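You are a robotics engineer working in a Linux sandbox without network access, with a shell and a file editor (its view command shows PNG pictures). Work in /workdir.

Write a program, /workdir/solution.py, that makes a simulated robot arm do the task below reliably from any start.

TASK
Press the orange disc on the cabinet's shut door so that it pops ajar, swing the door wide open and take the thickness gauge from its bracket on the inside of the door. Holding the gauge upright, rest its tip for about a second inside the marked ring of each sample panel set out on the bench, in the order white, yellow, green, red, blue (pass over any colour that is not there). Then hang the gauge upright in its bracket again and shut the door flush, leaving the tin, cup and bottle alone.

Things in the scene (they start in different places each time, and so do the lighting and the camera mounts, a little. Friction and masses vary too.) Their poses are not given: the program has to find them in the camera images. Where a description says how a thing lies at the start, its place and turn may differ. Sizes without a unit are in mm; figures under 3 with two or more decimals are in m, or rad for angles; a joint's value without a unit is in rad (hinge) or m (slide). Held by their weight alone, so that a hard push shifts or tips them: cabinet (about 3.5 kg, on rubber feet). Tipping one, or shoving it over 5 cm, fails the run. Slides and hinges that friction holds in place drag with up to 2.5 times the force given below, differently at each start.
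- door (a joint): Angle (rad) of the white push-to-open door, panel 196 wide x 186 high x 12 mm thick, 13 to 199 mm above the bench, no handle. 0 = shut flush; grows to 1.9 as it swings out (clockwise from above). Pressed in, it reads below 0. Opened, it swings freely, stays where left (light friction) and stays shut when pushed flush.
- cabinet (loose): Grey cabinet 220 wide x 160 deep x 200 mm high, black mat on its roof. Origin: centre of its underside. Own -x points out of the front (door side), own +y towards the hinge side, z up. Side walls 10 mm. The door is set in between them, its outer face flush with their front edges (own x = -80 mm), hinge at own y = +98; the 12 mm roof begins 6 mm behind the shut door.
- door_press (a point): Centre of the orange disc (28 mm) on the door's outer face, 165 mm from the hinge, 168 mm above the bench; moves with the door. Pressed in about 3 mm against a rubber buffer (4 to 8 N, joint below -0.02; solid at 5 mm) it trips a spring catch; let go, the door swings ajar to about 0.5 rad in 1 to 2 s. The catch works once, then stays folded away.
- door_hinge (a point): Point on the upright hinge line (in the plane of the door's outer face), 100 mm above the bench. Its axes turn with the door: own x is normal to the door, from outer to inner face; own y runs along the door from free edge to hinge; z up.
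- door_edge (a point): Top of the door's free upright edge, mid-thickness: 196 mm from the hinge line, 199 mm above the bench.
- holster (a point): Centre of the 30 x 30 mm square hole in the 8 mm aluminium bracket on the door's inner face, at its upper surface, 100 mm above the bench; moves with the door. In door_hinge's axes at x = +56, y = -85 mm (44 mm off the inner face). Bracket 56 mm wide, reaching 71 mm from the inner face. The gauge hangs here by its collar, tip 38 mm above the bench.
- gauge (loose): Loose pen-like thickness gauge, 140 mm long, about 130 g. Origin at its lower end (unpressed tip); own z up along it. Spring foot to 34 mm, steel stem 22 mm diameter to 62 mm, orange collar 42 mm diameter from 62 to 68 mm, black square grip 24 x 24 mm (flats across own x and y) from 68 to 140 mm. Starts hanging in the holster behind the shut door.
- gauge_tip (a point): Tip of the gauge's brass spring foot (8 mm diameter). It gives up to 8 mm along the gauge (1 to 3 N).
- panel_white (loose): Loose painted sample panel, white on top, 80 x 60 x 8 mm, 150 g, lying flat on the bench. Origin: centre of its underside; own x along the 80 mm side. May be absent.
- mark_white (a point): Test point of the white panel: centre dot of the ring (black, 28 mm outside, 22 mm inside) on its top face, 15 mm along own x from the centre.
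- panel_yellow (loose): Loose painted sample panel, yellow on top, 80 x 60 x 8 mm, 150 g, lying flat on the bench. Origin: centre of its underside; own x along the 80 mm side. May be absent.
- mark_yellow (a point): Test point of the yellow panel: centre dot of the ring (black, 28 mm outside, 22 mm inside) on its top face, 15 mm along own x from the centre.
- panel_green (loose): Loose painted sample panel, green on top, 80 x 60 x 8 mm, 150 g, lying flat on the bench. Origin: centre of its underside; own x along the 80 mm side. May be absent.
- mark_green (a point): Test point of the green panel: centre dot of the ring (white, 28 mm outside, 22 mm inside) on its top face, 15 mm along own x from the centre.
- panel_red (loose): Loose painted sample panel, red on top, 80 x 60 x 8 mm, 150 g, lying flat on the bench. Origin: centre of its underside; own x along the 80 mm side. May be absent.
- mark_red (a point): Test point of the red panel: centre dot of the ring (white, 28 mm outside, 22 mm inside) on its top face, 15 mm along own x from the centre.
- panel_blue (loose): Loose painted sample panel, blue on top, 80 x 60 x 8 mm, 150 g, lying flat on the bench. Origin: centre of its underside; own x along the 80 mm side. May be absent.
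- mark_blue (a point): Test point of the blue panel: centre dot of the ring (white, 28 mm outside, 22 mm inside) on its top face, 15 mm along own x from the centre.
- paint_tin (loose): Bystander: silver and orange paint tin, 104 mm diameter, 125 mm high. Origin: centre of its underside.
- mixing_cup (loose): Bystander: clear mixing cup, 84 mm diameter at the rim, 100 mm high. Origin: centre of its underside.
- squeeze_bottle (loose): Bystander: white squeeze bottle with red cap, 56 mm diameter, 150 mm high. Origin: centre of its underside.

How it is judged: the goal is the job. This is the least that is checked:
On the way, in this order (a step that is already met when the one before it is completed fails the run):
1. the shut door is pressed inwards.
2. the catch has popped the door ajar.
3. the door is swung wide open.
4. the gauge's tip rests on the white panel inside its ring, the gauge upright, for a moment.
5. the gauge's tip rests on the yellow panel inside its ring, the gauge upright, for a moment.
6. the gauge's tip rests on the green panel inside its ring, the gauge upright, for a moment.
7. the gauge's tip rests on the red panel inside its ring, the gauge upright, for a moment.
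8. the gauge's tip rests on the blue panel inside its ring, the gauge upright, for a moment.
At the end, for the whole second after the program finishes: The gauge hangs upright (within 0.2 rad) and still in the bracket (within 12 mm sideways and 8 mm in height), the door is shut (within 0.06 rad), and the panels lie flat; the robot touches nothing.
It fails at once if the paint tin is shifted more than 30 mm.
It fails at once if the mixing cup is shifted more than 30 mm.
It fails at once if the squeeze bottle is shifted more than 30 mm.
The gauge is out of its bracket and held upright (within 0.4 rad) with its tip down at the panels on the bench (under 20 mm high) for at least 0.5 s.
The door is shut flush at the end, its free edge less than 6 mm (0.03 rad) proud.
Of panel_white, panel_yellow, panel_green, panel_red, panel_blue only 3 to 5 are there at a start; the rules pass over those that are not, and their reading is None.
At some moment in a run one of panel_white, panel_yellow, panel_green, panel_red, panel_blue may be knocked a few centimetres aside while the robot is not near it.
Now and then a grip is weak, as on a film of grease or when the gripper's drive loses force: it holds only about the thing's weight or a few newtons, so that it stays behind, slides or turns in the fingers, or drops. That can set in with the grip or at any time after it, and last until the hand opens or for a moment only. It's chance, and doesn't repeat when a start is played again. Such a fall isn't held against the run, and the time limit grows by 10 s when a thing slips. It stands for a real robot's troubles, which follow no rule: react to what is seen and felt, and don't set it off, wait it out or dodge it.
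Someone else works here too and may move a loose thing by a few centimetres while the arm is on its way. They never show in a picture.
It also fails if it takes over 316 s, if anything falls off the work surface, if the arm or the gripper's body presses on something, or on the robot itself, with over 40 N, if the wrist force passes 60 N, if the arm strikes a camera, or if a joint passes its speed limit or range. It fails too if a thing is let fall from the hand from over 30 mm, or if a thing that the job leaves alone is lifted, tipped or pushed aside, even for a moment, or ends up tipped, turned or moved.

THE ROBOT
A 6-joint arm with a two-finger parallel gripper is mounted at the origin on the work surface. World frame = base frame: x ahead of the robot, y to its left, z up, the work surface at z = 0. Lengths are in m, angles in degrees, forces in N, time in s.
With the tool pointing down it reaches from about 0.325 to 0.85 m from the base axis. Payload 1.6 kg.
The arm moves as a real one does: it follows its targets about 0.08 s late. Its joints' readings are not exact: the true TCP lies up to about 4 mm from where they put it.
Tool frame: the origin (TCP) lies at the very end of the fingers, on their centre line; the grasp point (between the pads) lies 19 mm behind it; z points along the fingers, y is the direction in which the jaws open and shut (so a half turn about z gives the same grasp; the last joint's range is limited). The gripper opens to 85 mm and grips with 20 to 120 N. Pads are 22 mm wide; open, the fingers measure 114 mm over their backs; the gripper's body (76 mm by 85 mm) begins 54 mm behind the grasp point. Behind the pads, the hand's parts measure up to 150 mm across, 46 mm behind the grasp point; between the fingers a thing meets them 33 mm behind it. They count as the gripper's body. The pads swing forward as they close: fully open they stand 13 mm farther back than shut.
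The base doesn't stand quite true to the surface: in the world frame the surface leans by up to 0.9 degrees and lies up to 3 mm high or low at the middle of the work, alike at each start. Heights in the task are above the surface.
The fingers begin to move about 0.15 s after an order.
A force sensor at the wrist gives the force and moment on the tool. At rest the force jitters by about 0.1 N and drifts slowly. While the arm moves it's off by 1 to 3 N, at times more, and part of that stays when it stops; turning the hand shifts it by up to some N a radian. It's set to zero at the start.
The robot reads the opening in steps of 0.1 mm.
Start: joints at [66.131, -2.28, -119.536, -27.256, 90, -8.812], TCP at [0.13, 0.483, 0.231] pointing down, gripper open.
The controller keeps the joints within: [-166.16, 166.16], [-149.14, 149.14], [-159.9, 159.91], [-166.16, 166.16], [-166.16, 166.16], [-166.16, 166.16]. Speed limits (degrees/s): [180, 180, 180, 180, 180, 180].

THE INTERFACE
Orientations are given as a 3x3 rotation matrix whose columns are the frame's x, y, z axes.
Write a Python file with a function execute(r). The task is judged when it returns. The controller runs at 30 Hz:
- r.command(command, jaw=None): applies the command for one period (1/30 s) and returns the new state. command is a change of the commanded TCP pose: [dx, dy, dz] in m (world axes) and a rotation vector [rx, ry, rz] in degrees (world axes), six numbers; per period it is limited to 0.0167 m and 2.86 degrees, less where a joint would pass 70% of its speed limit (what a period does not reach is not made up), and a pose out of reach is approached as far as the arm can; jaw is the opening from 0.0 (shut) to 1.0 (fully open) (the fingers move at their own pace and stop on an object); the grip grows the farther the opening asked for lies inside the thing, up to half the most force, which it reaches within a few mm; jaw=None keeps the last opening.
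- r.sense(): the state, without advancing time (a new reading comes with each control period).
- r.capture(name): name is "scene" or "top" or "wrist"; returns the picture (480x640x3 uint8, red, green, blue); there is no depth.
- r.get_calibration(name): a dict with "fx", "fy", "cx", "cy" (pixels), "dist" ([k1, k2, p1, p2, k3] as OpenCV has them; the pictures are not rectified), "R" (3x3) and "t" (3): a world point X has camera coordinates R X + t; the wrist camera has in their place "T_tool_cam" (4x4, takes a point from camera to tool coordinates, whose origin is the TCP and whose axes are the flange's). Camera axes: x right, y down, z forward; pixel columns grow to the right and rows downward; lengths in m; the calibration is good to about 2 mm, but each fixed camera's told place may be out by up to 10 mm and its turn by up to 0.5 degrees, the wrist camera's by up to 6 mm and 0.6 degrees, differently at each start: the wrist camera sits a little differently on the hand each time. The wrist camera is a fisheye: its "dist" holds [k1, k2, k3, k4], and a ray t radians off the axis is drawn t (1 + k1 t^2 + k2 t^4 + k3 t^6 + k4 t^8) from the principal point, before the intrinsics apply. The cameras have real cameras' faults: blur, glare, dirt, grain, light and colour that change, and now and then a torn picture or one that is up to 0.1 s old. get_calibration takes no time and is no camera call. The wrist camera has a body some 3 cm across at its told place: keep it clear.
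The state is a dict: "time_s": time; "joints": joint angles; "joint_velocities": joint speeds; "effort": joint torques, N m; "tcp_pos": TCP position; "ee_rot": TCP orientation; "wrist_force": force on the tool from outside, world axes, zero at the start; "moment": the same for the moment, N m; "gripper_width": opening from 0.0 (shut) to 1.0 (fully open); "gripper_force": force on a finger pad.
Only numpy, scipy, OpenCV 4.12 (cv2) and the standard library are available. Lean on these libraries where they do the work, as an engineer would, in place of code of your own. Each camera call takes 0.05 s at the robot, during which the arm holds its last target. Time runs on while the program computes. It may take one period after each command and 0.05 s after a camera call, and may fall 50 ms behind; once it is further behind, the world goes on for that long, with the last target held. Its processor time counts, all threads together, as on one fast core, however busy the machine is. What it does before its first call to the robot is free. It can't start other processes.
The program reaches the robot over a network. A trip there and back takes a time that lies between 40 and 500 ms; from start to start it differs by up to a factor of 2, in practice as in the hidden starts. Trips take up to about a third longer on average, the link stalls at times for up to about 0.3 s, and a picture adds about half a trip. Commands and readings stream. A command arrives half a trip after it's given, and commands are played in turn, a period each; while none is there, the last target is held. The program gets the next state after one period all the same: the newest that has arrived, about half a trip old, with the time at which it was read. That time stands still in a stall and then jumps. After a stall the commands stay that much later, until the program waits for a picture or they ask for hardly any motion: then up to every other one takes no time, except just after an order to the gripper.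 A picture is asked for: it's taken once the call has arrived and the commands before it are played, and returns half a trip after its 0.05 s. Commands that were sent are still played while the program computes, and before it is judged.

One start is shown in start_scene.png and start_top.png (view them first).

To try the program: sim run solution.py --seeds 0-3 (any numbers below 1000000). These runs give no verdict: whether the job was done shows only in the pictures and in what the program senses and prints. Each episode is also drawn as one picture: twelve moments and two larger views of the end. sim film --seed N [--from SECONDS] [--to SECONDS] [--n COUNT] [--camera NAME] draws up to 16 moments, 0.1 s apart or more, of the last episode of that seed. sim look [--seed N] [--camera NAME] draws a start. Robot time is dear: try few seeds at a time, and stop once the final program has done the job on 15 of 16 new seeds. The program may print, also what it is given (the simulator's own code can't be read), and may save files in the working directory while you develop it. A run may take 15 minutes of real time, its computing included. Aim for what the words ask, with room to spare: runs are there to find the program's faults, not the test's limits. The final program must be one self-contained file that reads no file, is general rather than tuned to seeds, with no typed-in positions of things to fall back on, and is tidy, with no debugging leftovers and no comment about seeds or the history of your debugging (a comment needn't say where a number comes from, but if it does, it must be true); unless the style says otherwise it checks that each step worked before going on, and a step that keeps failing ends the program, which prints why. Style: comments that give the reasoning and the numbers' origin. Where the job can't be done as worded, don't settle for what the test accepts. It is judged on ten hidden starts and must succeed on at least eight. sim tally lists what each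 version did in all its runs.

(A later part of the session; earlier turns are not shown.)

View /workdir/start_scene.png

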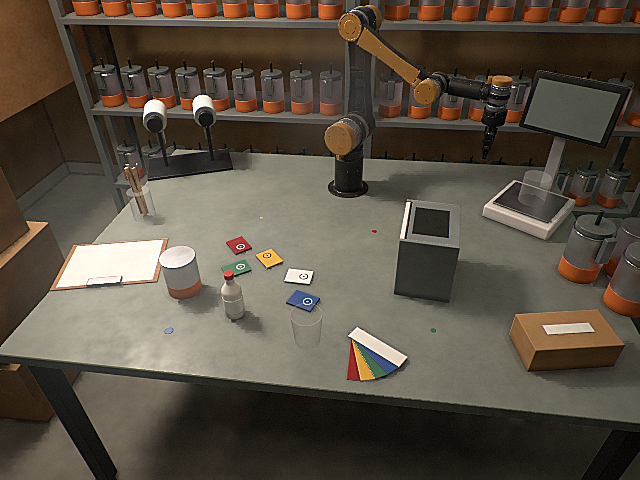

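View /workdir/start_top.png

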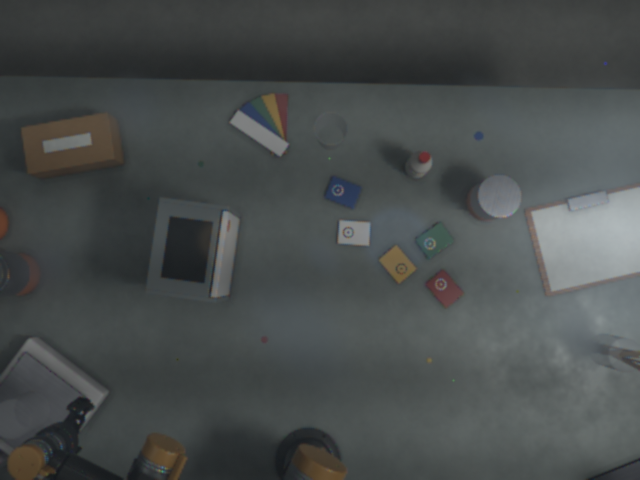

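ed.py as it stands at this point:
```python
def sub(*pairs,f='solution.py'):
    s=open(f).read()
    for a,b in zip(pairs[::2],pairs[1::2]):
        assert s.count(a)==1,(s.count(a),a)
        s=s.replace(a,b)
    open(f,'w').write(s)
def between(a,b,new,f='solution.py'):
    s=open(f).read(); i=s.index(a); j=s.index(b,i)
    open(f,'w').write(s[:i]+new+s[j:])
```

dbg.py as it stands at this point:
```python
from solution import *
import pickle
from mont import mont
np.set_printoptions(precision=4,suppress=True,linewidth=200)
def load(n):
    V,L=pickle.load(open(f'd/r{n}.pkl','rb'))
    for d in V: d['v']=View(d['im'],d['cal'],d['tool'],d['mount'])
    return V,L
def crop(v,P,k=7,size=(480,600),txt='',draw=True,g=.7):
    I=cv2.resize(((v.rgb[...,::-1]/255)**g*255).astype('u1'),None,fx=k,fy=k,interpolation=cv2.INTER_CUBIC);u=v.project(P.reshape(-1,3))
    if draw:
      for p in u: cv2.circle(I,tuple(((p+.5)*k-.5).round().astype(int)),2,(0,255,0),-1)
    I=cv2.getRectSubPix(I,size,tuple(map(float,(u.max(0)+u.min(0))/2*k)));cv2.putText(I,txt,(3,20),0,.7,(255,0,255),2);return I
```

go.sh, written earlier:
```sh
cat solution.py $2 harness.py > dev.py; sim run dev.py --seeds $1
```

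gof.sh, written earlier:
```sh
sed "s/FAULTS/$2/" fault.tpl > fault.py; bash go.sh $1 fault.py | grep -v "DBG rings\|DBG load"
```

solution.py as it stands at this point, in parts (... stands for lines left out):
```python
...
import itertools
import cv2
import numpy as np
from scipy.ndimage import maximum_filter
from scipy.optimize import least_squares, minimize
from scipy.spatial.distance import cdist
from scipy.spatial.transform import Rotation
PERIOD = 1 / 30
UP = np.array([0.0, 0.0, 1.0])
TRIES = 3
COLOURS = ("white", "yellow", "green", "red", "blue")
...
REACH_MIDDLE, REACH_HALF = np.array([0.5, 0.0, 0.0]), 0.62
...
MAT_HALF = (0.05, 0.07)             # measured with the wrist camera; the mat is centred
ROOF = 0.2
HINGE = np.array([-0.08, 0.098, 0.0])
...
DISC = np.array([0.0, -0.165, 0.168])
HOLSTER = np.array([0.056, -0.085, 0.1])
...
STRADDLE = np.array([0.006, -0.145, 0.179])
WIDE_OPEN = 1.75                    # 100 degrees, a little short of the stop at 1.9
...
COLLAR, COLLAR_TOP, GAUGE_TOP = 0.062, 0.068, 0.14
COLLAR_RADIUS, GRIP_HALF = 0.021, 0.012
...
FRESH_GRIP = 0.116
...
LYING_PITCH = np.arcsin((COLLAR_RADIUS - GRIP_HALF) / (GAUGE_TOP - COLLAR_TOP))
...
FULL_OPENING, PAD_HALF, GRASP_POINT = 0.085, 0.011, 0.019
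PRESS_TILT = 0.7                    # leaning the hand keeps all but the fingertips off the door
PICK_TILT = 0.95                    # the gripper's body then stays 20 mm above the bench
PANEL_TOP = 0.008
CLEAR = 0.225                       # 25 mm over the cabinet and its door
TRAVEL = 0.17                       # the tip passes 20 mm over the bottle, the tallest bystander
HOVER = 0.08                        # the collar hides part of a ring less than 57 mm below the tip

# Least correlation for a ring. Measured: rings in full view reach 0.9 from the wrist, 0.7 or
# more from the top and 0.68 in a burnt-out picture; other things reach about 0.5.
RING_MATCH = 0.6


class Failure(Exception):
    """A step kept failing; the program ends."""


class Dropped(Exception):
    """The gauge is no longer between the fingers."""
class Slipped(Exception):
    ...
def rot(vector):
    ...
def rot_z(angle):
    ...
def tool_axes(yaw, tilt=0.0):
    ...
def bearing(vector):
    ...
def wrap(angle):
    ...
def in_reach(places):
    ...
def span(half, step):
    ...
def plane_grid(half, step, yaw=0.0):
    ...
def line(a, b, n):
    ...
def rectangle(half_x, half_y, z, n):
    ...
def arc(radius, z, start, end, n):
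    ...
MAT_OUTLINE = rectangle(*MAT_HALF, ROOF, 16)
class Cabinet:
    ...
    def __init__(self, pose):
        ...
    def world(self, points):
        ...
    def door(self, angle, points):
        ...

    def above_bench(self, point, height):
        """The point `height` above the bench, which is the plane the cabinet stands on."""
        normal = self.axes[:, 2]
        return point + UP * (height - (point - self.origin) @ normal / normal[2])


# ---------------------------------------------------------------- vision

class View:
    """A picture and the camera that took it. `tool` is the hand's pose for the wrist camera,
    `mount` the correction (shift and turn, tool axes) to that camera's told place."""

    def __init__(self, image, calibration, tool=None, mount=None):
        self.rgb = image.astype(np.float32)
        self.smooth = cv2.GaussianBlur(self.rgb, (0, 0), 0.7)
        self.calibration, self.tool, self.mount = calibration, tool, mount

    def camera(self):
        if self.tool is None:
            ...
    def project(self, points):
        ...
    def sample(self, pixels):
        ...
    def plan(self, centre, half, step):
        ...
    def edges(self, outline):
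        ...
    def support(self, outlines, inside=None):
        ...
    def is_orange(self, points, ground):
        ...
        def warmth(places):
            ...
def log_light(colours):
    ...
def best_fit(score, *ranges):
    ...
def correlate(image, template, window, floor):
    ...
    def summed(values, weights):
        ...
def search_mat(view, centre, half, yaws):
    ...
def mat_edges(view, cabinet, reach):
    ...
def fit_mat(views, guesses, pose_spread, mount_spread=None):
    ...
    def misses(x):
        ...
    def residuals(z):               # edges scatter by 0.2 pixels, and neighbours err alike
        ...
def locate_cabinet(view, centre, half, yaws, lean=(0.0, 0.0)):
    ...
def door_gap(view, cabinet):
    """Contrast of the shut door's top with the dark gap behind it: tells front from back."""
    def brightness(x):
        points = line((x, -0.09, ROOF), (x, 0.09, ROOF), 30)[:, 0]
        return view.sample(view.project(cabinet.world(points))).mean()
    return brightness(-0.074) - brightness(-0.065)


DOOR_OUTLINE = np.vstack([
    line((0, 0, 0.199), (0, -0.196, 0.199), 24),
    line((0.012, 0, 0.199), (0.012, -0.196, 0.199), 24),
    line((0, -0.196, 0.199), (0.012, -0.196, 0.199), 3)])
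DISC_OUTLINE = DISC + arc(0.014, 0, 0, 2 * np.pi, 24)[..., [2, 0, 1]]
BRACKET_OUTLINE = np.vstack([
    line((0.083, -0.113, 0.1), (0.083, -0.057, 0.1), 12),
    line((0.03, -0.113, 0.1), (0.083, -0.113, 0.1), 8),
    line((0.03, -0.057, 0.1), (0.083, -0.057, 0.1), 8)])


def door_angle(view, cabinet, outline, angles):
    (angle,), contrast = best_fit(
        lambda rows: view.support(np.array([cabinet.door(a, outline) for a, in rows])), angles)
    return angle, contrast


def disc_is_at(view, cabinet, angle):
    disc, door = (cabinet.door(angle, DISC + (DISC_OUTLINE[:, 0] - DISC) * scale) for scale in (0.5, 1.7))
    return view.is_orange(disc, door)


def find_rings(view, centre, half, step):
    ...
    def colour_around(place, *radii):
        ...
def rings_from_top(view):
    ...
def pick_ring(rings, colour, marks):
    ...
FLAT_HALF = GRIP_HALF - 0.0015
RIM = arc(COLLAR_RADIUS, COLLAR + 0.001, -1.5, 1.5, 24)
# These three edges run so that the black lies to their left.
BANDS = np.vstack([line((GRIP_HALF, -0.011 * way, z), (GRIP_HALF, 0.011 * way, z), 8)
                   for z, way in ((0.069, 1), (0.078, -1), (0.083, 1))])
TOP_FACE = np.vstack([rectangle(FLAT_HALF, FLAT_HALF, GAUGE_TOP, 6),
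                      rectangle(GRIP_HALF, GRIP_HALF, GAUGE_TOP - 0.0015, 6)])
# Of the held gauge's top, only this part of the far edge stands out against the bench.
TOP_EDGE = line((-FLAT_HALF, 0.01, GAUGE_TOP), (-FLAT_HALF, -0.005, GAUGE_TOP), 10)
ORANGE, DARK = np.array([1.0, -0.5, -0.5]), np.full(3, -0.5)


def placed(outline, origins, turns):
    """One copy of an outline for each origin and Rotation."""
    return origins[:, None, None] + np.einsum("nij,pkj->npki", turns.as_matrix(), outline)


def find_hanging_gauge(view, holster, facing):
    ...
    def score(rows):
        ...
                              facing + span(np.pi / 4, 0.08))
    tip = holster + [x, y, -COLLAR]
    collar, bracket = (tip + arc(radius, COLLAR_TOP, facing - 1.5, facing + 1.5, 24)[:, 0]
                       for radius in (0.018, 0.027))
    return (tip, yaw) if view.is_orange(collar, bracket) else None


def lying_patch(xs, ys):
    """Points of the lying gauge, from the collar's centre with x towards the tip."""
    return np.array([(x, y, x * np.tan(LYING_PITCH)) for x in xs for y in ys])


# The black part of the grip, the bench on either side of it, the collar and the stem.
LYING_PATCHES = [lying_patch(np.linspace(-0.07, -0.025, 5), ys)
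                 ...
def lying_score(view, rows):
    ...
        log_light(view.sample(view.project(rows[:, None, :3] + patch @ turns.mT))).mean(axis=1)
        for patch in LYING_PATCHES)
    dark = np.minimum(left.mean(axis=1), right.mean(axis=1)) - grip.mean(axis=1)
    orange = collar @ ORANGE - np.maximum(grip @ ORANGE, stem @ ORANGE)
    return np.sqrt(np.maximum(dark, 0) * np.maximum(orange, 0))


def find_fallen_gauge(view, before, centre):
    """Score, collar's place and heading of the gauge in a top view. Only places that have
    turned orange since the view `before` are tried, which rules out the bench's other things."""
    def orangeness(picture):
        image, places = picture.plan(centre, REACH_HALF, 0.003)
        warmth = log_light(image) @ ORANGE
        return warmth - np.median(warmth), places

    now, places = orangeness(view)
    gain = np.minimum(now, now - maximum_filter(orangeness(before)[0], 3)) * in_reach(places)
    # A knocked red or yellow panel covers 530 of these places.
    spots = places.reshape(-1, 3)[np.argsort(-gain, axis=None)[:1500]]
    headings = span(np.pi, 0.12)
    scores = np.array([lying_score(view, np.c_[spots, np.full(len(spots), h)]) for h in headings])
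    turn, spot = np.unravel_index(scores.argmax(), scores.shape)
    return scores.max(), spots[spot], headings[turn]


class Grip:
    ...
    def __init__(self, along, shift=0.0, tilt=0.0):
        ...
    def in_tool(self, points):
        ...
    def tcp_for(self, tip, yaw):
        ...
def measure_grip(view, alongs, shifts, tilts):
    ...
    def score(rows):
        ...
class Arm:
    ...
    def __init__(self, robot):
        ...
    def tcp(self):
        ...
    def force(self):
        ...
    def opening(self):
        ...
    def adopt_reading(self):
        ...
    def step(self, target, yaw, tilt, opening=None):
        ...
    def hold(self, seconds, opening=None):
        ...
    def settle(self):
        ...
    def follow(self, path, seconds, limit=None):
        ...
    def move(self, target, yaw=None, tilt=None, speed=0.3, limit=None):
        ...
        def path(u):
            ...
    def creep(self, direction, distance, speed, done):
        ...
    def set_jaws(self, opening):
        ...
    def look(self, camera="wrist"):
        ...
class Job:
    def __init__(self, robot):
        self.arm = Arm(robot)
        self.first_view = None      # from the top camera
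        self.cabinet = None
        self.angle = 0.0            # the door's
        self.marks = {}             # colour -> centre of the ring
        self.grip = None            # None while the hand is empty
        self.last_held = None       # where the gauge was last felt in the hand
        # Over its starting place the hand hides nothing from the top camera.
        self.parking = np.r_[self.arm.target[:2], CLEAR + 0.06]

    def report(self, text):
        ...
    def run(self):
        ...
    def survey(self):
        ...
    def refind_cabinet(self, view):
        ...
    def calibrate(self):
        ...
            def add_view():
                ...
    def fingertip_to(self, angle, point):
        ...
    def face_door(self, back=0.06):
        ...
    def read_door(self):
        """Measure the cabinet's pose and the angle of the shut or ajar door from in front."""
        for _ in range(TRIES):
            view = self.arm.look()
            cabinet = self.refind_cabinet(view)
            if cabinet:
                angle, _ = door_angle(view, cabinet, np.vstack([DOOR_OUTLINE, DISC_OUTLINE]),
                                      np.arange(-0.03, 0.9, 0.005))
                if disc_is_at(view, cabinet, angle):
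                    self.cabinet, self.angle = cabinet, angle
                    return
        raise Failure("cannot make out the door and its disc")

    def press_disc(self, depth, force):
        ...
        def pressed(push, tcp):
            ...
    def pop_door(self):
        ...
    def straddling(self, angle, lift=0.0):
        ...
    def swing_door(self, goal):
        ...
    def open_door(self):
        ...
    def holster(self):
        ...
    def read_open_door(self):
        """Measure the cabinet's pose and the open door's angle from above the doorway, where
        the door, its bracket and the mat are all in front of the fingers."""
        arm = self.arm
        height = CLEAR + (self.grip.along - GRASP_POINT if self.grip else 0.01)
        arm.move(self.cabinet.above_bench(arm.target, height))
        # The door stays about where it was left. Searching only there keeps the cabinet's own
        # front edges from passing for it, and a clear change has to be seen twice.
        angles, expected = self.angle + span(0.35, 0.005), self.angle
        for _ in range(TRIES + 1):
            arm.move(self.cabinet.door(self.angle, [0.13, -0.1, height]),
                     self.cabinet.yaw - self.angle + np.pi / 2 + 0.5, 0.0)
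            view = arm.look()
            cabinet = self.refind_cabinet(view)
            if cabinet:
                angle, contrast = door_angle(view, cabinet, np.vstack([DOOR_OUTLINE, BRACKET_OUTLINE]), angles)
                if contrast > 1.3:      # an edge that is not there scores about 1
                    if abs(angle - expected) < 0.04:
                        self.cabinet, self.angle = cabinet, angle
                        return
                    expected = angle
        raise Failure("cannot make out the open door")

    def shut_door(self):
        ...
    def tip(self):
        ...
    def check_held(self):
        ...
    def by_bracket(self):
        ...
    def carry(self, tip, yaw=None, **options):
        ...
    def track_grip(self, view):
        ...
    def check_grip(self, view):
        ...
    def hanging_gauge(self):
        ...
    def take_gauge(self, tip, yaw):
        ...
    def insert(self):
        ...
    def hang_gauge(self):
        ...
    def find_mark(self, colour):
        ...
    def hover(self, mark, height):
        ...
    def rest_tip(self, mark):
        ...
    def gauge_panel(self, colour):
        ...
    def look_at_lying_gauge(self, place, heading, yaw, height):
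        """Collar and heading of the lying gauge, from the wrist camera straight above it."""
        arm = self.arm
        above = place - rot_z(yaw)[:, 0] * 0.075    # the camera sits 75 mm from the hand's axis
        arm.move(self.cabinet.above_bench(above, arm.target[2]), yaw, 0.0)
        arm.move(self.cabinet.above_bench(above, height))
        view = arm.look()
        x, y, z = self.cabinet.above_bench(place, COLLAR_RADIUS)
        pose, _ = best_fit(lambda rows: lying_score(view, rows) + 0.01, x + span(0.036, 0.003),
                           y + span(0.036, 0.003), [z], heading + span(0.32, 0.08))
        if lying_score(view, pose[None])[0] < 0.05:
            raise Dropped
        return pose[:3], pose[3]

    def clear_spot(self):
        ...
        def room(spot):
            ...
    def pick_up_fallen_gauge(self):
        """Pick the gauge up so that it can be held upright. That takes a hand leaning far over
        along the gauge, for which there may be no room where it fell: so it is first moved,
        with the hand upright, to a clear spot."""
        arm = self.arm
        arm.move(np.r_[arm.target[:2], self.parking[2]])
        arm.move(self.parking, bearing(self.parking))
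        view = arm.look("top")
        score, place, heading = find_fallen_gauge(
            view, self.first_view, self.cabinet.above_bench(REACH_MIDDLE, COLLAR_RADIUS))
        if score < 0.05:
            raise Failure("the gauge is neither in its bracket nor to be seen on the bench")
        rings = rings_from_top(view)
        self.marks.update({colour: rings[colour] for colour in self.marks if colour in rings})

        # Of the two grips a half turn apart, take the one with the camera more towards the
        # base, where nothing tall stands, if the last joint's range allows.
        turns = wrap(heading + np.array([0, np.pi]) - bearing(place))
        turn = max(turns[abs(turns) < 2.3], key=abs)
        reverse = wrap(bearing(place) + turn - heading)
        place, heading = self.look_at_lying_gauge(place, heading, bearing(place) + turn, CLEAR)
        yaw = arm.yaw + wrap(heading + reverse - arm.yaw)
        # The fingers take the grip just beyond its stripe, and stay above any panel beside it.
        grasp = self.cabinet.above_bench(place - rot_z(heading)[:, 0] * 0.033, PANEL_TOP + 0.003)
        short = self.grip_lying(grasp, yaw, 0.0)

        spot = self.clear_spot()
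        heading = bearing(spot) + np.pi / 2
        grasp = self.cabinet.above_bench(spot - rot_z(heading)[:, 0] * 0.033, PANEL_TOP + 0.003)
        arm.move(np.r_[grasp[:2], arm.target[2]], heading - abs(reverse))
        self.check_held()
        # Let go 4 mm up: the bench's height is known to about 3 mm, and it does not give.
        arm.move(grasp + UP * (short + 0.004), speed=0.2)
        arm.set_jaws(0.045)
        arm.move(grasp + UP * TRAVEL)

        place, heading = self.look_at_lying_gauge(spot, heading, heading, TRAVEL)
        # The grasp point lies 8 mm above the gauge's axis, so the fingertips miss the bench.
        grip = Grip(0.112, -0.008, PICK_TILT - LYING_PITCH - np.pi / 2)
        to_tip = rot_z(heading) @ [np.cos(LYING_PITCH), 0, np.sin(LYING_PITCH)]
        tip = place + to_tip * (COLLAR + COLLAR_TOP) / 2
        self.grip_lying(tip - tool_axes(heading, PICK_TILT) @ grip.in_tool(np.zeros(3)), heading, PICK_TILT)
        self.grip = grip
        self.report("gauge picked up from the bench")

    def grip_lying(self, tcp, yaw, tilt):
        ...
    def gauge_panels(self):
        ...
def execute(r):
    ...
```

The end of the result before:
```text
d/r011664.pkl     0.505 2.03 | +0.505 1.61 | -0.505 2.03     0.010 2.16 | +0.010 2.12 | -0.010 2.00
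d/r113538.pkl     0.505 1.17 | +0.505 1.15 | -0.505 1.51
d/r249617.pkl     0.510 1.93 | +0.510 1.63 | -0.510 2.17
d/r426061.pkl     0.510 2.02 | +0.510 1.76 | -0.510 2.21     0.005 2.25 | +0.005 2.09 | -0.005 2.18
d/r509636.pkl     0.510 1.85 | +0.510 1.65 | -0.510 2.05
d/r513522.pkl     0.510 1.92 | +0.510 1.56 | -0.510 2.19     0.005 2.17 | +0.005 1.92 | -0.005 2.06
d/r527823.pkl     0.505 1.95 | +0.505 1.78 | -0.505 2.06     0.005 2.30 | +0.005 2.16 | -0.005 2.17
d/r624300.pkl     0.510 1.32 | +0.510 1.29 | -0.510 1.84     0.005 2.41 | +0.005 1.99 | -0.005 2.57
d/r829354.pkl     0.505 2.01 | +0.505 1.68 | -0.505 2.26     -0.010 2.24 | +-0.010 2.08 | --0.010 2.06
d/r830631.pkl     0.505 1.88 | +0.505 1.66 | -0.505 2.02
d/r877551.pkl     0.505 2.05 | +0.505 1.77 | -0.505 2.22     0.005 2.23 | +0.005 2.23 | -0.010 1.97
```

```bash
cd /workdir; python - <<'E'
from ed import *
between('def door_angle','def disc_is_at','''def door_angle(view, cabinet, angles, disc_side):
    """The angle at which the door best fits a view, and the fit's contrast. The white door
    can all but vanish against a bright bench, so the disc or the bracket counts as well."""
    def score(rows):
        def support(outline, inside=None):
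            return view.support(np.array([cabinet.door(a, outline) for a, in rows]), inside)

        if disc_side:
            return support(np.vstack([DOOR_OUTLINE, DISC_OUTLINE])) + 0.7 * support(DISC_OUTLINE, ORANGE)
        return support(np.vstack([DOOR_OUTLINE, BRACKET_OUTLINE]))

    (angle,), contrast = best_fit(score, angles)
    return angle, contrast


''')
sub('24)[..., [2, 0, 1]]','24)[..., [2, 0, 1]] * [1, -1, 1]',
'''door_angle(view, cabinet, np.vstack([DOOR_OUTLINE, DISC_OUTLINE]),
                                      np.arange(-0.03, 0.9, 0.005))''','door_angle(view, cabinet, np.arange(-0.03, 0.9, 0.005), disc_side=True)',
'door_angle(view, cabinet, np.vstack([DOOR_OUTLINE, BRACKET_OUTLINE]), angles)','door_angle(view, cabinet, angles, disc_side=False)',
'ORANGE, DARK = np.array([1.0, -0.5, -0.5]), np.full(3, -0.5)\n','',
'''# ---------------------------------------------------------------- vision

''','''# ---------------------------------------------------------------- vision

# Weights of red, green and blue in which these two looks stand out.
ORANGE, DARK = np.array([1.0, -0.5, -0.5]), np.full(3, -0.5)


''')
E
python - <<'E'
from dbg import *
import glob
for f in sorted(glob.glob('d/r*.pkl')):
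    for d in load(f[3:9])[0]:
        if d['who']=='read_door':
            c=Cabinet(d['cab']);a,k=door_angle(d['v'],c,np.arange(-.03,.9,.005),True);print('%.3f/%.1f/%s'%(a,k,disc_is_at(d['v'],c,a)),end=' ')
E
echo; bash gof.sh 20 "[('gauge taken',45,.03,15)]"; bash gof.sh 21 "[('blue panel',75,.03,15)]"
```

```text
0.505/3.7/True 0.009/4.4/True 0.507/2.5/True 0.507/3.4/True 0.508/3.4/True 0.006/4.1/True 0.508/3.7/True 0.508/3.5/True 0.004/3.7/True 0.506/3.8/True 0.004/4.8/True 0.511/2.9/True 0.007/4.9/True 0.506/3.2/True -0.008/3.9/True 0.505/3.7/True 0.506/3.9/True 0.007/4.6/True 
seed 20: stopped at 326.01 s: out of time (326.01 s, 7.26 s of it while the program computed)
  peaks (forces smoothed over 0.04 s; joint_speed as a share of its limit): {'wrist_N': 29.45, 'joint_speed': 0.65}; upsets: ['panel_white was moved 26 mm at 56.0 s']
  printed:
      1.1 s  panels: white, red, blue
     15.7 s  wrist camera calibrated, cabinet located
     26.2 s  door popped ajar to 0.50 rad
     41.8 s  door open to 1.74 rad
     52.1 s  gauge taken
    FAULT at 53.5917 [ 0.442 -0.076  0.328]
     54.7 s  the gauge is not in the hand
     85.5 s  the gauge is not in the hand
    FORCE 102.8 [-2.6 14.  -0.4] ['gauge_panels1129', 'pick_up_fallen_gauge1076', 'look_at_lying_gauge1027', 'move608']
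    117.3 s  the gauge is not in the hand
    166.8 s  the gauge is not in the hand
    207.5 s  the gauge is not in the hand
    252.8 s  gauge picked up from the bench
    FORCE 264.9 [ 1.  -2.4 14.2] ['gauge_panels1127', 'hang_gauge960', 'insert943', 'move608']
    FORCE 265.2 [ 3.2 -7.6 27.6] ['gauge_panels1127', 'hang_gauge960', 'insert943', 'move608']
    280.2 s  gauge taken
    292.5 s  white panel gauged
    303.5 s  red panel gauged
    314.5 s  blue panel gauged
seed 20 drawn, picture: /workdir/pics/film_40_20.png
1 run
seed 21: ran (189.63 s, 4.47 s of it while the program computed)
  peaks (forces smoothed over 0.04 s; joint_speed as a share of its limit): {'wrist_N': 12.54, 'joint_speed': 0.59}; upsets: ['panel_white knocked at 36.3 s']
  printed:
      1.1 s  panels: white, green, red, blue
     17.6 s  wrist camera calibrated, cabinet located
     28.4 s  door popped ajar to 0.51 rad
     43.6 s  door open to 1.73 rad
     54.1 s  gauge taken
     59.2 s  gauge moved in the fingers: 4 mm down, turned 0.00 rad
     66.0 s  white panel gauged
     78.0 s  green panel gauged
     89.7 s  red panel gauged
    101.5 s  blue panel gauged
    FAULT at 103.9333 [0.606 0.018 0.331]
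    105.8 s  the gauge is not in the hand
    FORCE 125.7 [  5.7  -1.2 -14.8] ['gauge_panels1129', 'pick_up_fallen_gauge1080', 'grip_lying1114', 'move608']
    144.3 s  gauge picked up from the bench
    164.7 s  gauge hangs in its bracket
    188.1 s  door shut (0.003 rad)
    188.1 s  done
    saved d/r566649.pkl joints [ -72.  -21. -149.  -82.   79. -144.] [ 66.  34. -69.  43. 130. 124.]
seed 21 drawn, picture: /workdir/pics/film_41_21.png
1 run
```

```bash
cd /workdir; a=$(sim film --seed 20 --from 60 --to 118 --n 16 --camera top| awk '{print $2}'); cp $a f1.png; a=$(sim film --seed 20 --from 130 --to 208 --n 16 --camera top| awk '{print $2}'); cp $a f2.png;  a=$(sim film --seed 20 --from 75 --to 85.5 --n 12 --camera wrist| awk '{print $2}'); cp $a f3.png; sim tally | tail -3
```

View /workdir/f1.png

View /workdir/f2.png

View /workdir/f3.png

```text
version 13, dev.py: 1 runs, on seeds 20; peak wrist force 29 N, highest fall 422 mm, largest shift of a thing to be left alone 0 mm
version 14, dev.py: 1 runs, on seeds 21; peak wrist force 12 N, highest fall 181 mm, largest shift of a thing to be left alone 0 mm
The program as it stands hasn't run.
```

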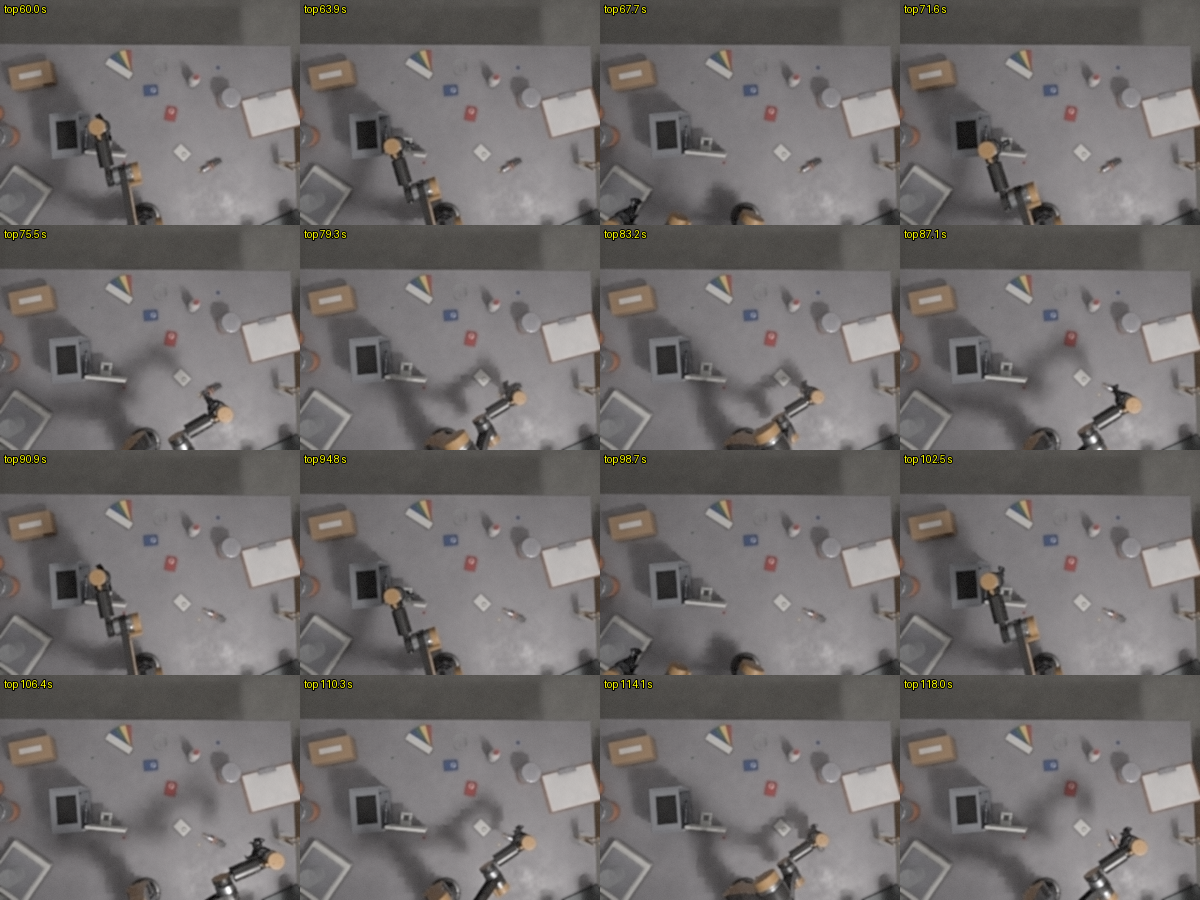

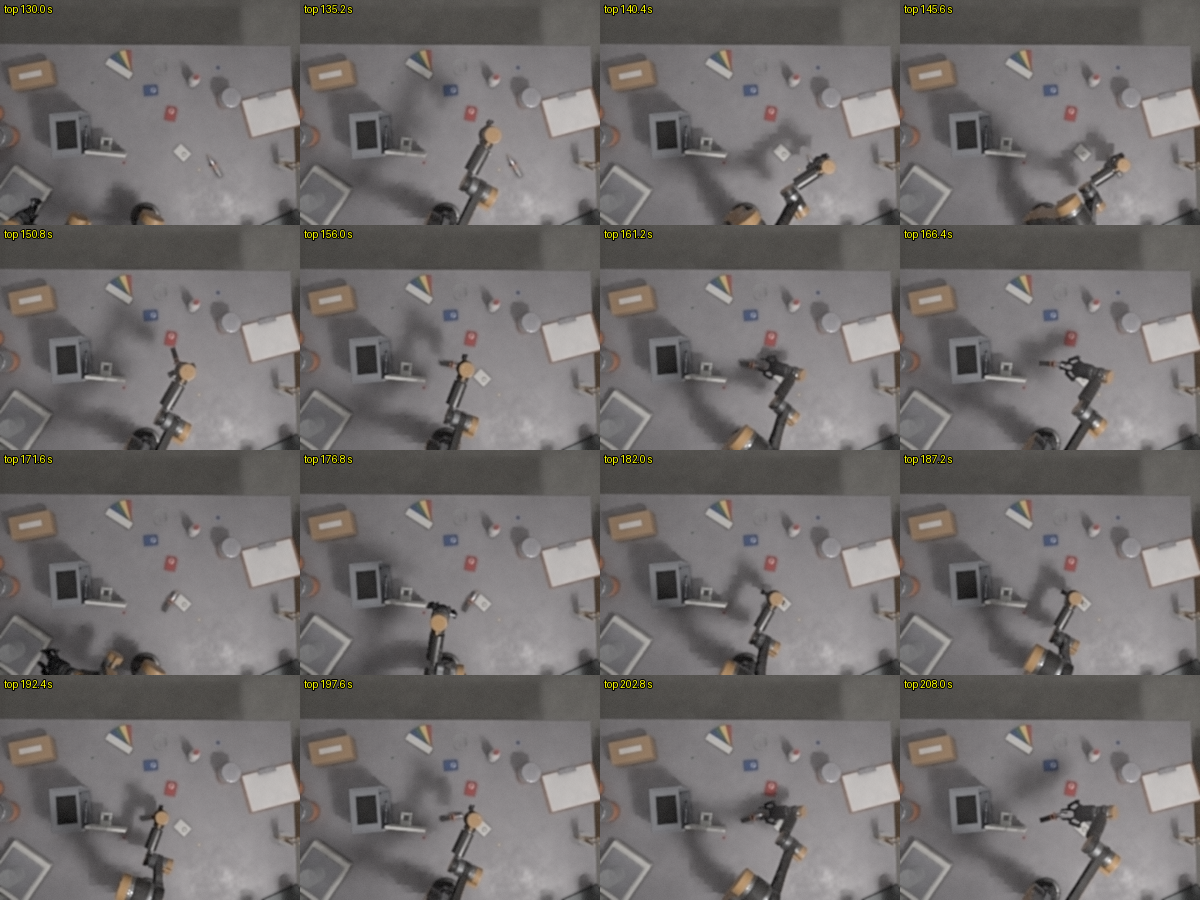

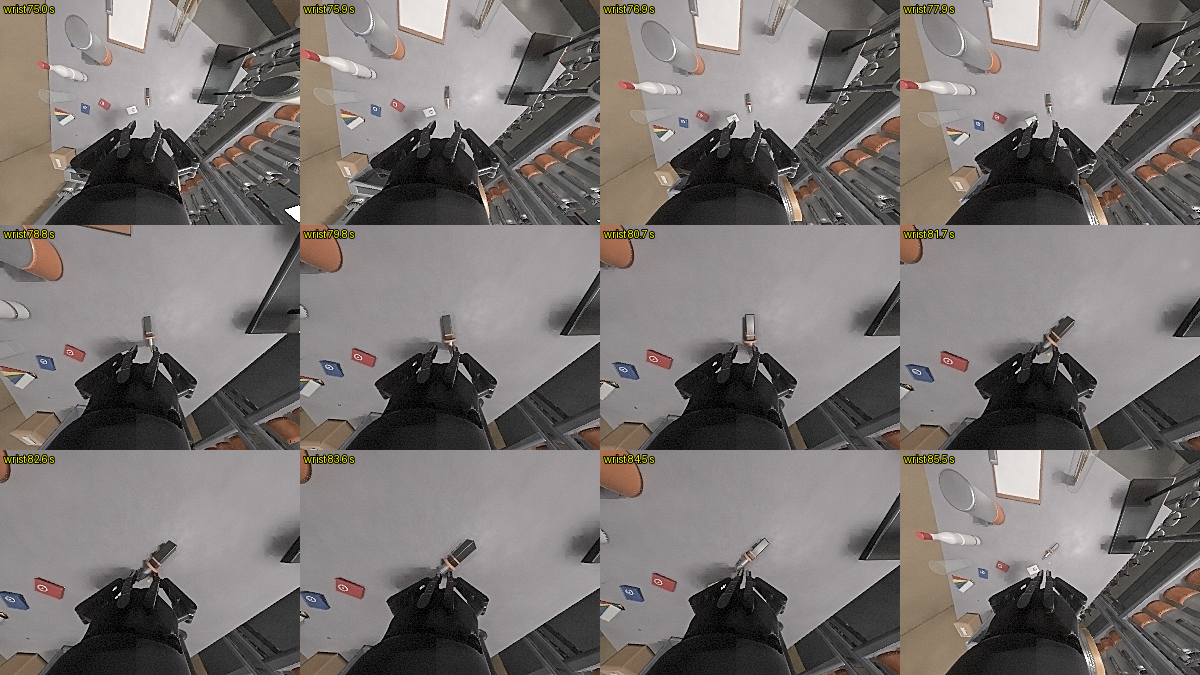

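```bash
cd /workdir; sed "s/FAULTS/[('gauge taken',45,.03,15)]/" fault.tpl > fault.py; cat >> fault.py <<'E'
def _pk2(self):
    arm=self.arm
    arm.move(np.r_[arm.target[:2], self.parking[2]]);arm.move(self.parking, bearing(self.parking))
    s,p,h=find_fallen_gauge(arm.look('top'), self.first_view, self.cabinet.above_bench(REACH_MIDDLE, COLLAR_RADIUS));print(s,p,h)
    for t,z in((0,CLEAR),(1.2,TRAVEL),(-1.2,CLEAR)):
        try: print(self.look_at_lying_gauge(p,h,bearing(p)+t,z))
        except Dropped: print('no')
    raise Failure('x')
Job.pick_up_fallen_gauge=_pk2
Job.by_bracket=lambda s: s.arm.state['time_s']<50
E
bash go.sh 20 fault.py
```

```text
seed 20: ran (77.28 s, 2.62 s of it while the program computed)
  peaks (forces smoothed over 0.04 s; joint_speed as a share of its limit): {'wrist_N': 9.94, 'joint_speed': 0.51}; upsets: ['panel_white was moved 26 mm at 68.0 s']
  printed:
      1.1 s  panels: white, red, blue
     15.2 s  wrist camera calibrated, cabinet located
     25.7 s  door popped ajar to 0.51 rad
     41.1 s  door open to 1.73 rad
     51.4 s  gauge taken
    FAULT at 52.8833 [ 0.442 -0.076  0.328]
     54.0 s  the gauge is not in the hand
    0.2891309224145762 [ 0.356      -0.345       0.02611278] -2.88
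    (array([ 0.35013755, -0.34427997,  0.02480378]), np.float64(-2.6275163792285747))
    (array([ 0.36821243, -0.35371928,  0.02480378]), np.float64(-2.7153627856523066))
    (array([ 0.35665161, -0.33621342,  0.02480378]), np.float64(-2.772207491162773))
     75.8 s  stopped: x
    saved d/r622744.pkl joints [ -62.  -22. -140.  -62.   88. -106.] [ 66.  22. -93.  -7. 130. 122.]
seed 20 drawn, picture: /workdir/pics/film_42_20.png
1 run
```

```bash
cd /workdir; cp solution.py v12.py; python - <<'E'
from ed import *
between('def lying_patch','def find_fallen_gauge','''def lying(x, y):
    """A point of the lying gauge, from the collar's centre with x towards the tip."""
    return x, y, x * np.tan(LYING_PITCH)


# Its outline from above: grip, stem and tapered nose on either side, and the grip's end.
LYING_OUTLINE = np.vstack(
    [line(lying(x0, side * y0), lying(x1, side * y1), n) for side in (-1, 1) for x0, y0, x1, y1, n in
     ((-0.075, 0.012, -0.02, 0.012, 7), (0.005, 0.011, 0.031, 0.011, 3), (0.031, 0.011, 0.052, 0.006, 3))]
    + [line(lying(-0.075, -0.012), lying(-0.075, 0.012), 4)])
# Points on the collar, the stripe, the plain grip and the stem.
LYING_PATCHES = [np.array([lying(x, y) for x in xs for y in np.linspace(-half, half, n)]) for xs, half, n in (
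    ((-0.002, 0.002), 0.018, 5), ((-0.016,), 0.008, 3), ((-0.035, -0.05), 0.006, 2), ((0.016, 0.026), 0.006, 2))]


def lying_score(view, rows):
    """For rows of (collar's x, y, z, heading of the tip): how well the picture shows the gauge's
    outline and its orange parts. Brightness is no guide, as the black grip can mirror a lamp."""
    turns = Rotation.from_rotvec(rows[:, 3:] * UP)
    collar, stripe, grip, stem = (
        log_light(view.sample(view.project(rows[:, None, :3] + patch @ turns.as_matrix().mT))).mean(axis=1) @ ORANGE
        for patch in LYING_PATCHES)
    orange = 0.7 * collar + 0.3 * stripe - np.maximum(grip, stem)
    return view.support(placed(LYING_OUTLINE, rows[:, :3], turns)) * np.sqrt(np.maximum(orange, 0))


''')
sub('[:1500]]','[:1000]]')
E
cat > a20.py <<'E'
from dbg import *
import time
cv2.setNumThreads(1)
ims=[]
for n in ('622744','509636','566649','249617'):
    V,L=load(n);c=Cabinet(V[-1]['cab']);z=c.above_bench(REACH_MIDDLE,.021)
    if n=='249617': V=V[:1]+V[::-1][:5]
    for d in V[1:]:
        v=d['v']
        if d['tool'] is None:
            t=time.process_time();s,p,h=find_fallen_gauge(v,V[0]['v'],z);f=best_fit(lambda r:lying_score(v,r)+.01,p[0]+span(.009,.003),p[1]+span(.009,.003),[p[2]],h+np.pi+span(.2,.1))[0]
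            print(n,'top',round(s,2),p,round(h,2),'flip',lying_score(v,f[None]),round(time.process_time()-t,1));P=np.r_[p,h];k=6
        elif d['who']=='look_at_lying_gauge' or (n=='249617'):
            q=p if np.linalg.norm((v.camera()[0]-p)[:2])<.06 or n=='249617' else v.camera()[0];hh=h if q is p else bearing(d['tool'][1][:,0]);x,y,zz=c.above_bench(q,.021)
            R=[best_fit(lambda r:lying_score(v,r)+.01,x+span(.036,.003),y+span(.036,.003),[zz],hh+e+span(.32,.08))[0] for e in(0,np.pi)];S=lying_score(v,np.array(R))
            print('   wrist',R[0],S);P=R[S.argmax()];k=4
        else: continue
        ims.append(crop(v,P[:3]+LYING_OUTLINE[:,0]@rot_z(P[3]).T,k=k,size=(380,380),g=1))
mont(ims,'t.png',5)
E
python a20.py
```

View /workdir/t.png

```text
622744 top 3.3 [ 0.362  -0.36    0.0261] 0.48 flip [2.4113] 1.2
   wrist [ 0.3703 -0.3504  0.0247  0.4194] [3.4391 2.7833]
   wrist [ 0.3672 -0.3472  0.0247  0.4955] [3.4572 2.6987]
   wrist [ 0.3727 -0.3516  0.0247  0.3818] [3.8734 2.6895]
509636 top 3.6 [ 0.5    -0.159   0.0282] 2.28 flip [2.9347] 1.6
   wrist [ 0.4995 -0.1528  0.0278  2.2868] [4.7454 3.4699]
   wrist [ 0.3833 -0.3951  0.0273  0.7541] [4.1349 3.2939]
509636 top 3.03 [ 0.758  -0.177   0.0282] -2.16 flip [3.0339] 1.5
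   wrist [ 0.7642 -0.172   0.0277 -2.1386] [4.0214 3.0862]
   wrist [ 0.384  -0.3926  0.0273  0.7751] [3.7529 3.2011]
566649 top 2.7 [0.542  0.192  0.0256] 0.96 flip [2.7492] 1.3
   wrist [0.5218 0.1904 0.0268 1.2948] [3.7772 3.3533]
   wrist [ 0.3297 -0.2254  0.0246  0.9913] [4.1706 3.7852]
249617 top 3.5 [ 0.635  -0.015   0.0265] 2.76 flip [2.487] 1.4
   wrist [ 0.6479 -0.0159  0.0264  2.761 ] [3.4942 2.6724]
   wrist [ 0.6435 -0.019   0.0264  2.7585] [4.3473 3.2564]
   wrist [ 0.6439 -0.0232  0.0264  2.8144] [3.9089 2.8021]
   wrist [ 0.6433 -0.0228  0.0264  2.8106] [3.8097 2.9796]
```

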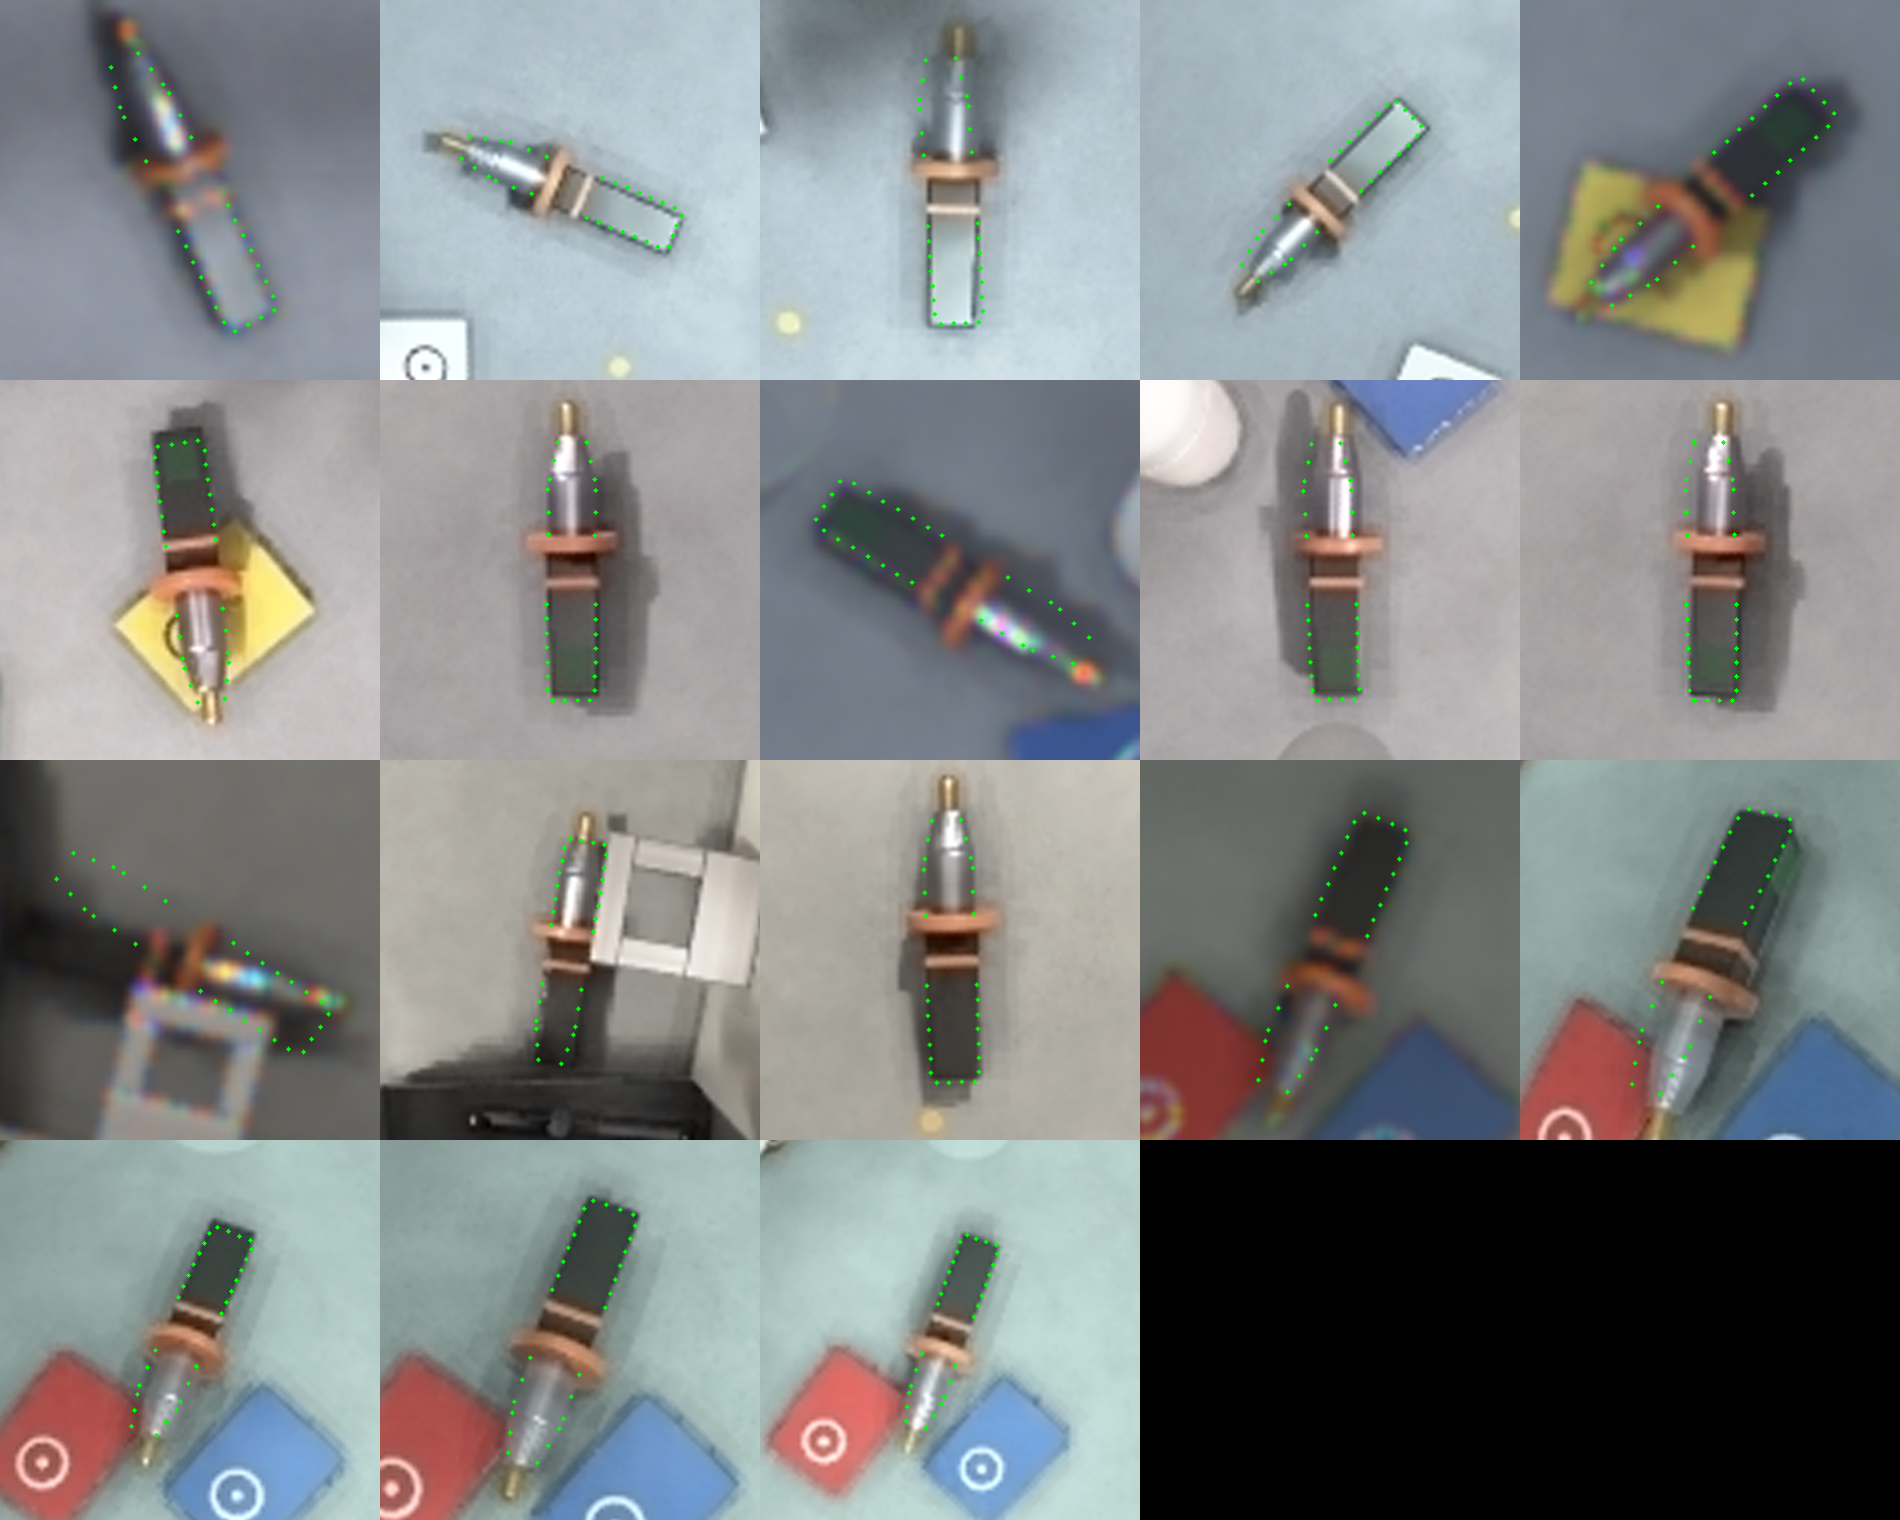

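```bash
cd /workdir; python - <<'E'
from ed import *
sub('''        """Collar and heading of the lying gauge, from the wrist camera straight above it."""''',
'''        """Collar and heading of the lying gauge, from the wrist camera straight above it. The
        top camera can mistake one end for the other, so both ways round are tried."""''',
'''        pose, _ = best_fit(lambda rows: lying_score(view, rows) + 0.01, x + span(0.036, 0.003),
                           y + span(0.036, 0.003), [z], heading + span(0.32, 0.08))
        if lying_score(view, pose[None])[0] < 0.05:
''','''        headings = heading + np.r_[span(0.48, 0.08), np.pi + span(0.48, 0.08)]
        pose, _ = best_fit(lambda rows: lying_score(view, rows) + 0.01, x + span(0.036, 0.003),
                           y + span(0.036, 0.003), [z], headings)
        if lying_score(view, pose[None])[0] < LYING_MATCH:
''','''        if score < 0.05:
''','''        if score < LYING_MATCH:
''','''RING_MATCH = 0.6
''','''RING_MATCH = 0.6
LYING_MATCH = 1.0                   # least score for the lying gauge; measured: 2.7 to 4.7
''','''        rings = rings_from_top(view)
''','''        self.last_held = place
        rings = rings_from_top(view)
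''','''abs(turns) < 2.3], key=abs)
        reverse = wrap(bearing(place) + turn - heading)
''','''abs(turns) < 2.0], key=abs)
''','''        yaw = arm.yaw + wrap(heading + reverse - arm.yaw)
''','''        reverse = np.pi if np.cos(heading - arm.yaw) < 0 else 0.0
        yaw = arm.yaw + wrap(heading + reverse - arm.yaw)
''','heading - abs(reverse))','heading - reverse)',
'''        place, heading = self.look_at_lying_gauge(spot, heading, heading, TRAVEL)
''','''        place, heading = self.look_at_lying_gauge(spot, heading, heading, TRAVEL)
        if np.cos(heading - arm.yaw) < 0:   # laid the wrong way round: start over
            raise Dropped
''','# where the gauge was last felt in the hand','# where the gauge was last felt or seen',
'''        log_light(view.sample(view.project(rows[:, None, :3] + patch @ turns.as_matrix().mT))).mean(axis=1) @ ORANGE
        for patch in LYING_PATCHES)
''','''        log_light(view.sample(view.project(rows[:, None, :3] + patch @ axes))).mean(axis=1) @ ORANGE
        for patch in LYING_PATCHES)
''','''    collar, stripe, grip, stem = (''','''    axes = turns.as_matrix().transpose(0, 2, 1)
    collar, stripe, grip, stem = (''','''LYING_PATCHES = [np.array([lying(x, y) for x in xs for y in np.linspace(-half, half, n)]) for xs, half, n in (
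    ((-0.002, 0.002), 0.018, 5), ((-0.016,), 0.008, 3), ((-0.035, -0.05), 0.006, 2), ((0.016, 0.026), 0.006, 2))]''',
'''LYING_PATCHES = [np.array([lying(x, y) for x in xs for y in np.linspace(-half, half, n)])
                 for xs, half, n in (((-0.002, 0.002), 0.018, 5), ((-0.016,), 0.008, 3),
                                     ((-0.035, -0.05), 0.006, 2), ((0.016, 0.026), 0.006, 2))]''',
'''    # A knocked red or yellow panel covers 530 of these places.
''','''    # Enough places to leave some over after a knocked red or yellow panel, which covers 530.
''')
s=open('solution.py').read().replace('last_held','last_known');open('solution.py','w').write(s)
E
awk 'length>112{print NR": "length}' solution.py; bash gof.sh 20 "[('gauge taken',45,.03,15)]"; bash gof.sh 22 "[('green panel',8,.03,15)]"
```

```text
seed 20: ran (209.1 s, 3.16 s of it while the program computed)
  peaks (forces smoothed over 0.04 s; joint_speed as a share of its limit): {'wrist_N': 10.29, 'joint_speed': 0.59}; upsets: ['panel_white was moved 26 mm at 54.7 s']
  printed:
      1.1 s  panels: white, red, blue
     14.8 s  wrist camera calibrated, cabinet located
     25.2 s  door popped ajar to 0.51 rad
     40.6 s  door open to 1.73 rad
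     50.8 s  gauge taken
    FAULT at 52.3083 [ 0.444 -0.071  0.328]
     53.5 s  the gauge is not in the hand
    103.7 s  gauge picked up from the bench
    129.1 s  gauge taken
    141.6 s  white panel gauged
    152.9 s  red panel gauged
    163.8 s  blue panel gauged
    184.0 s  gauge hangs in its bracket
    207.6 s  door shut (0.007 rad)
    207.6 s  done
    saved d/r622744.pkl joints [ -55.  -23. -145.  -79.   78. -148.] [ 66.  38. -68.  46. 130. 122.]
seed 20 drawn, picture: /workdir/pics/film_43_20.png
1 run
seed 22: ran (207.47 s, 4.8 s of it while the program computed)
  peaks (forces smoothed over 0.04 s; joint_speed as a share of its limit): {'wrist_N': 10.06, 'joint_speed': 0.64}
  printed:
      1.2 s  panels: white, green, blue
     16.1 s  wrist camera calibrated, cabinet located
     27.4 s  door popped ajar to 0.51 rad
     42.8 s  door open to 1.73 rad
     53.4 s  gauge taken
     65.5 s  white panel gauged
     76.7 s  green panel gauged
    FAULT at 76.9583 [ 0.522 -0.289  0.213]
     78.2 s  the gauge is not in the hand
    121.8 s  gauge picked up from the bench
    149.5 s  gauge taken
    161.8 s  blue panel gauged
    182.7 s  gauge hangs in its bracket
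    206.0 s  door shut (0.004 rad)
    206.0 s  done
    saved d/r015331.pkl joints [ -74.  -12. -134.  -68.   76. -142.] [ 66.  35. -52.  52. 131. 114.]
seed 22 drawn, picture: /workdir/pics/film_44_22.png
1 run
```

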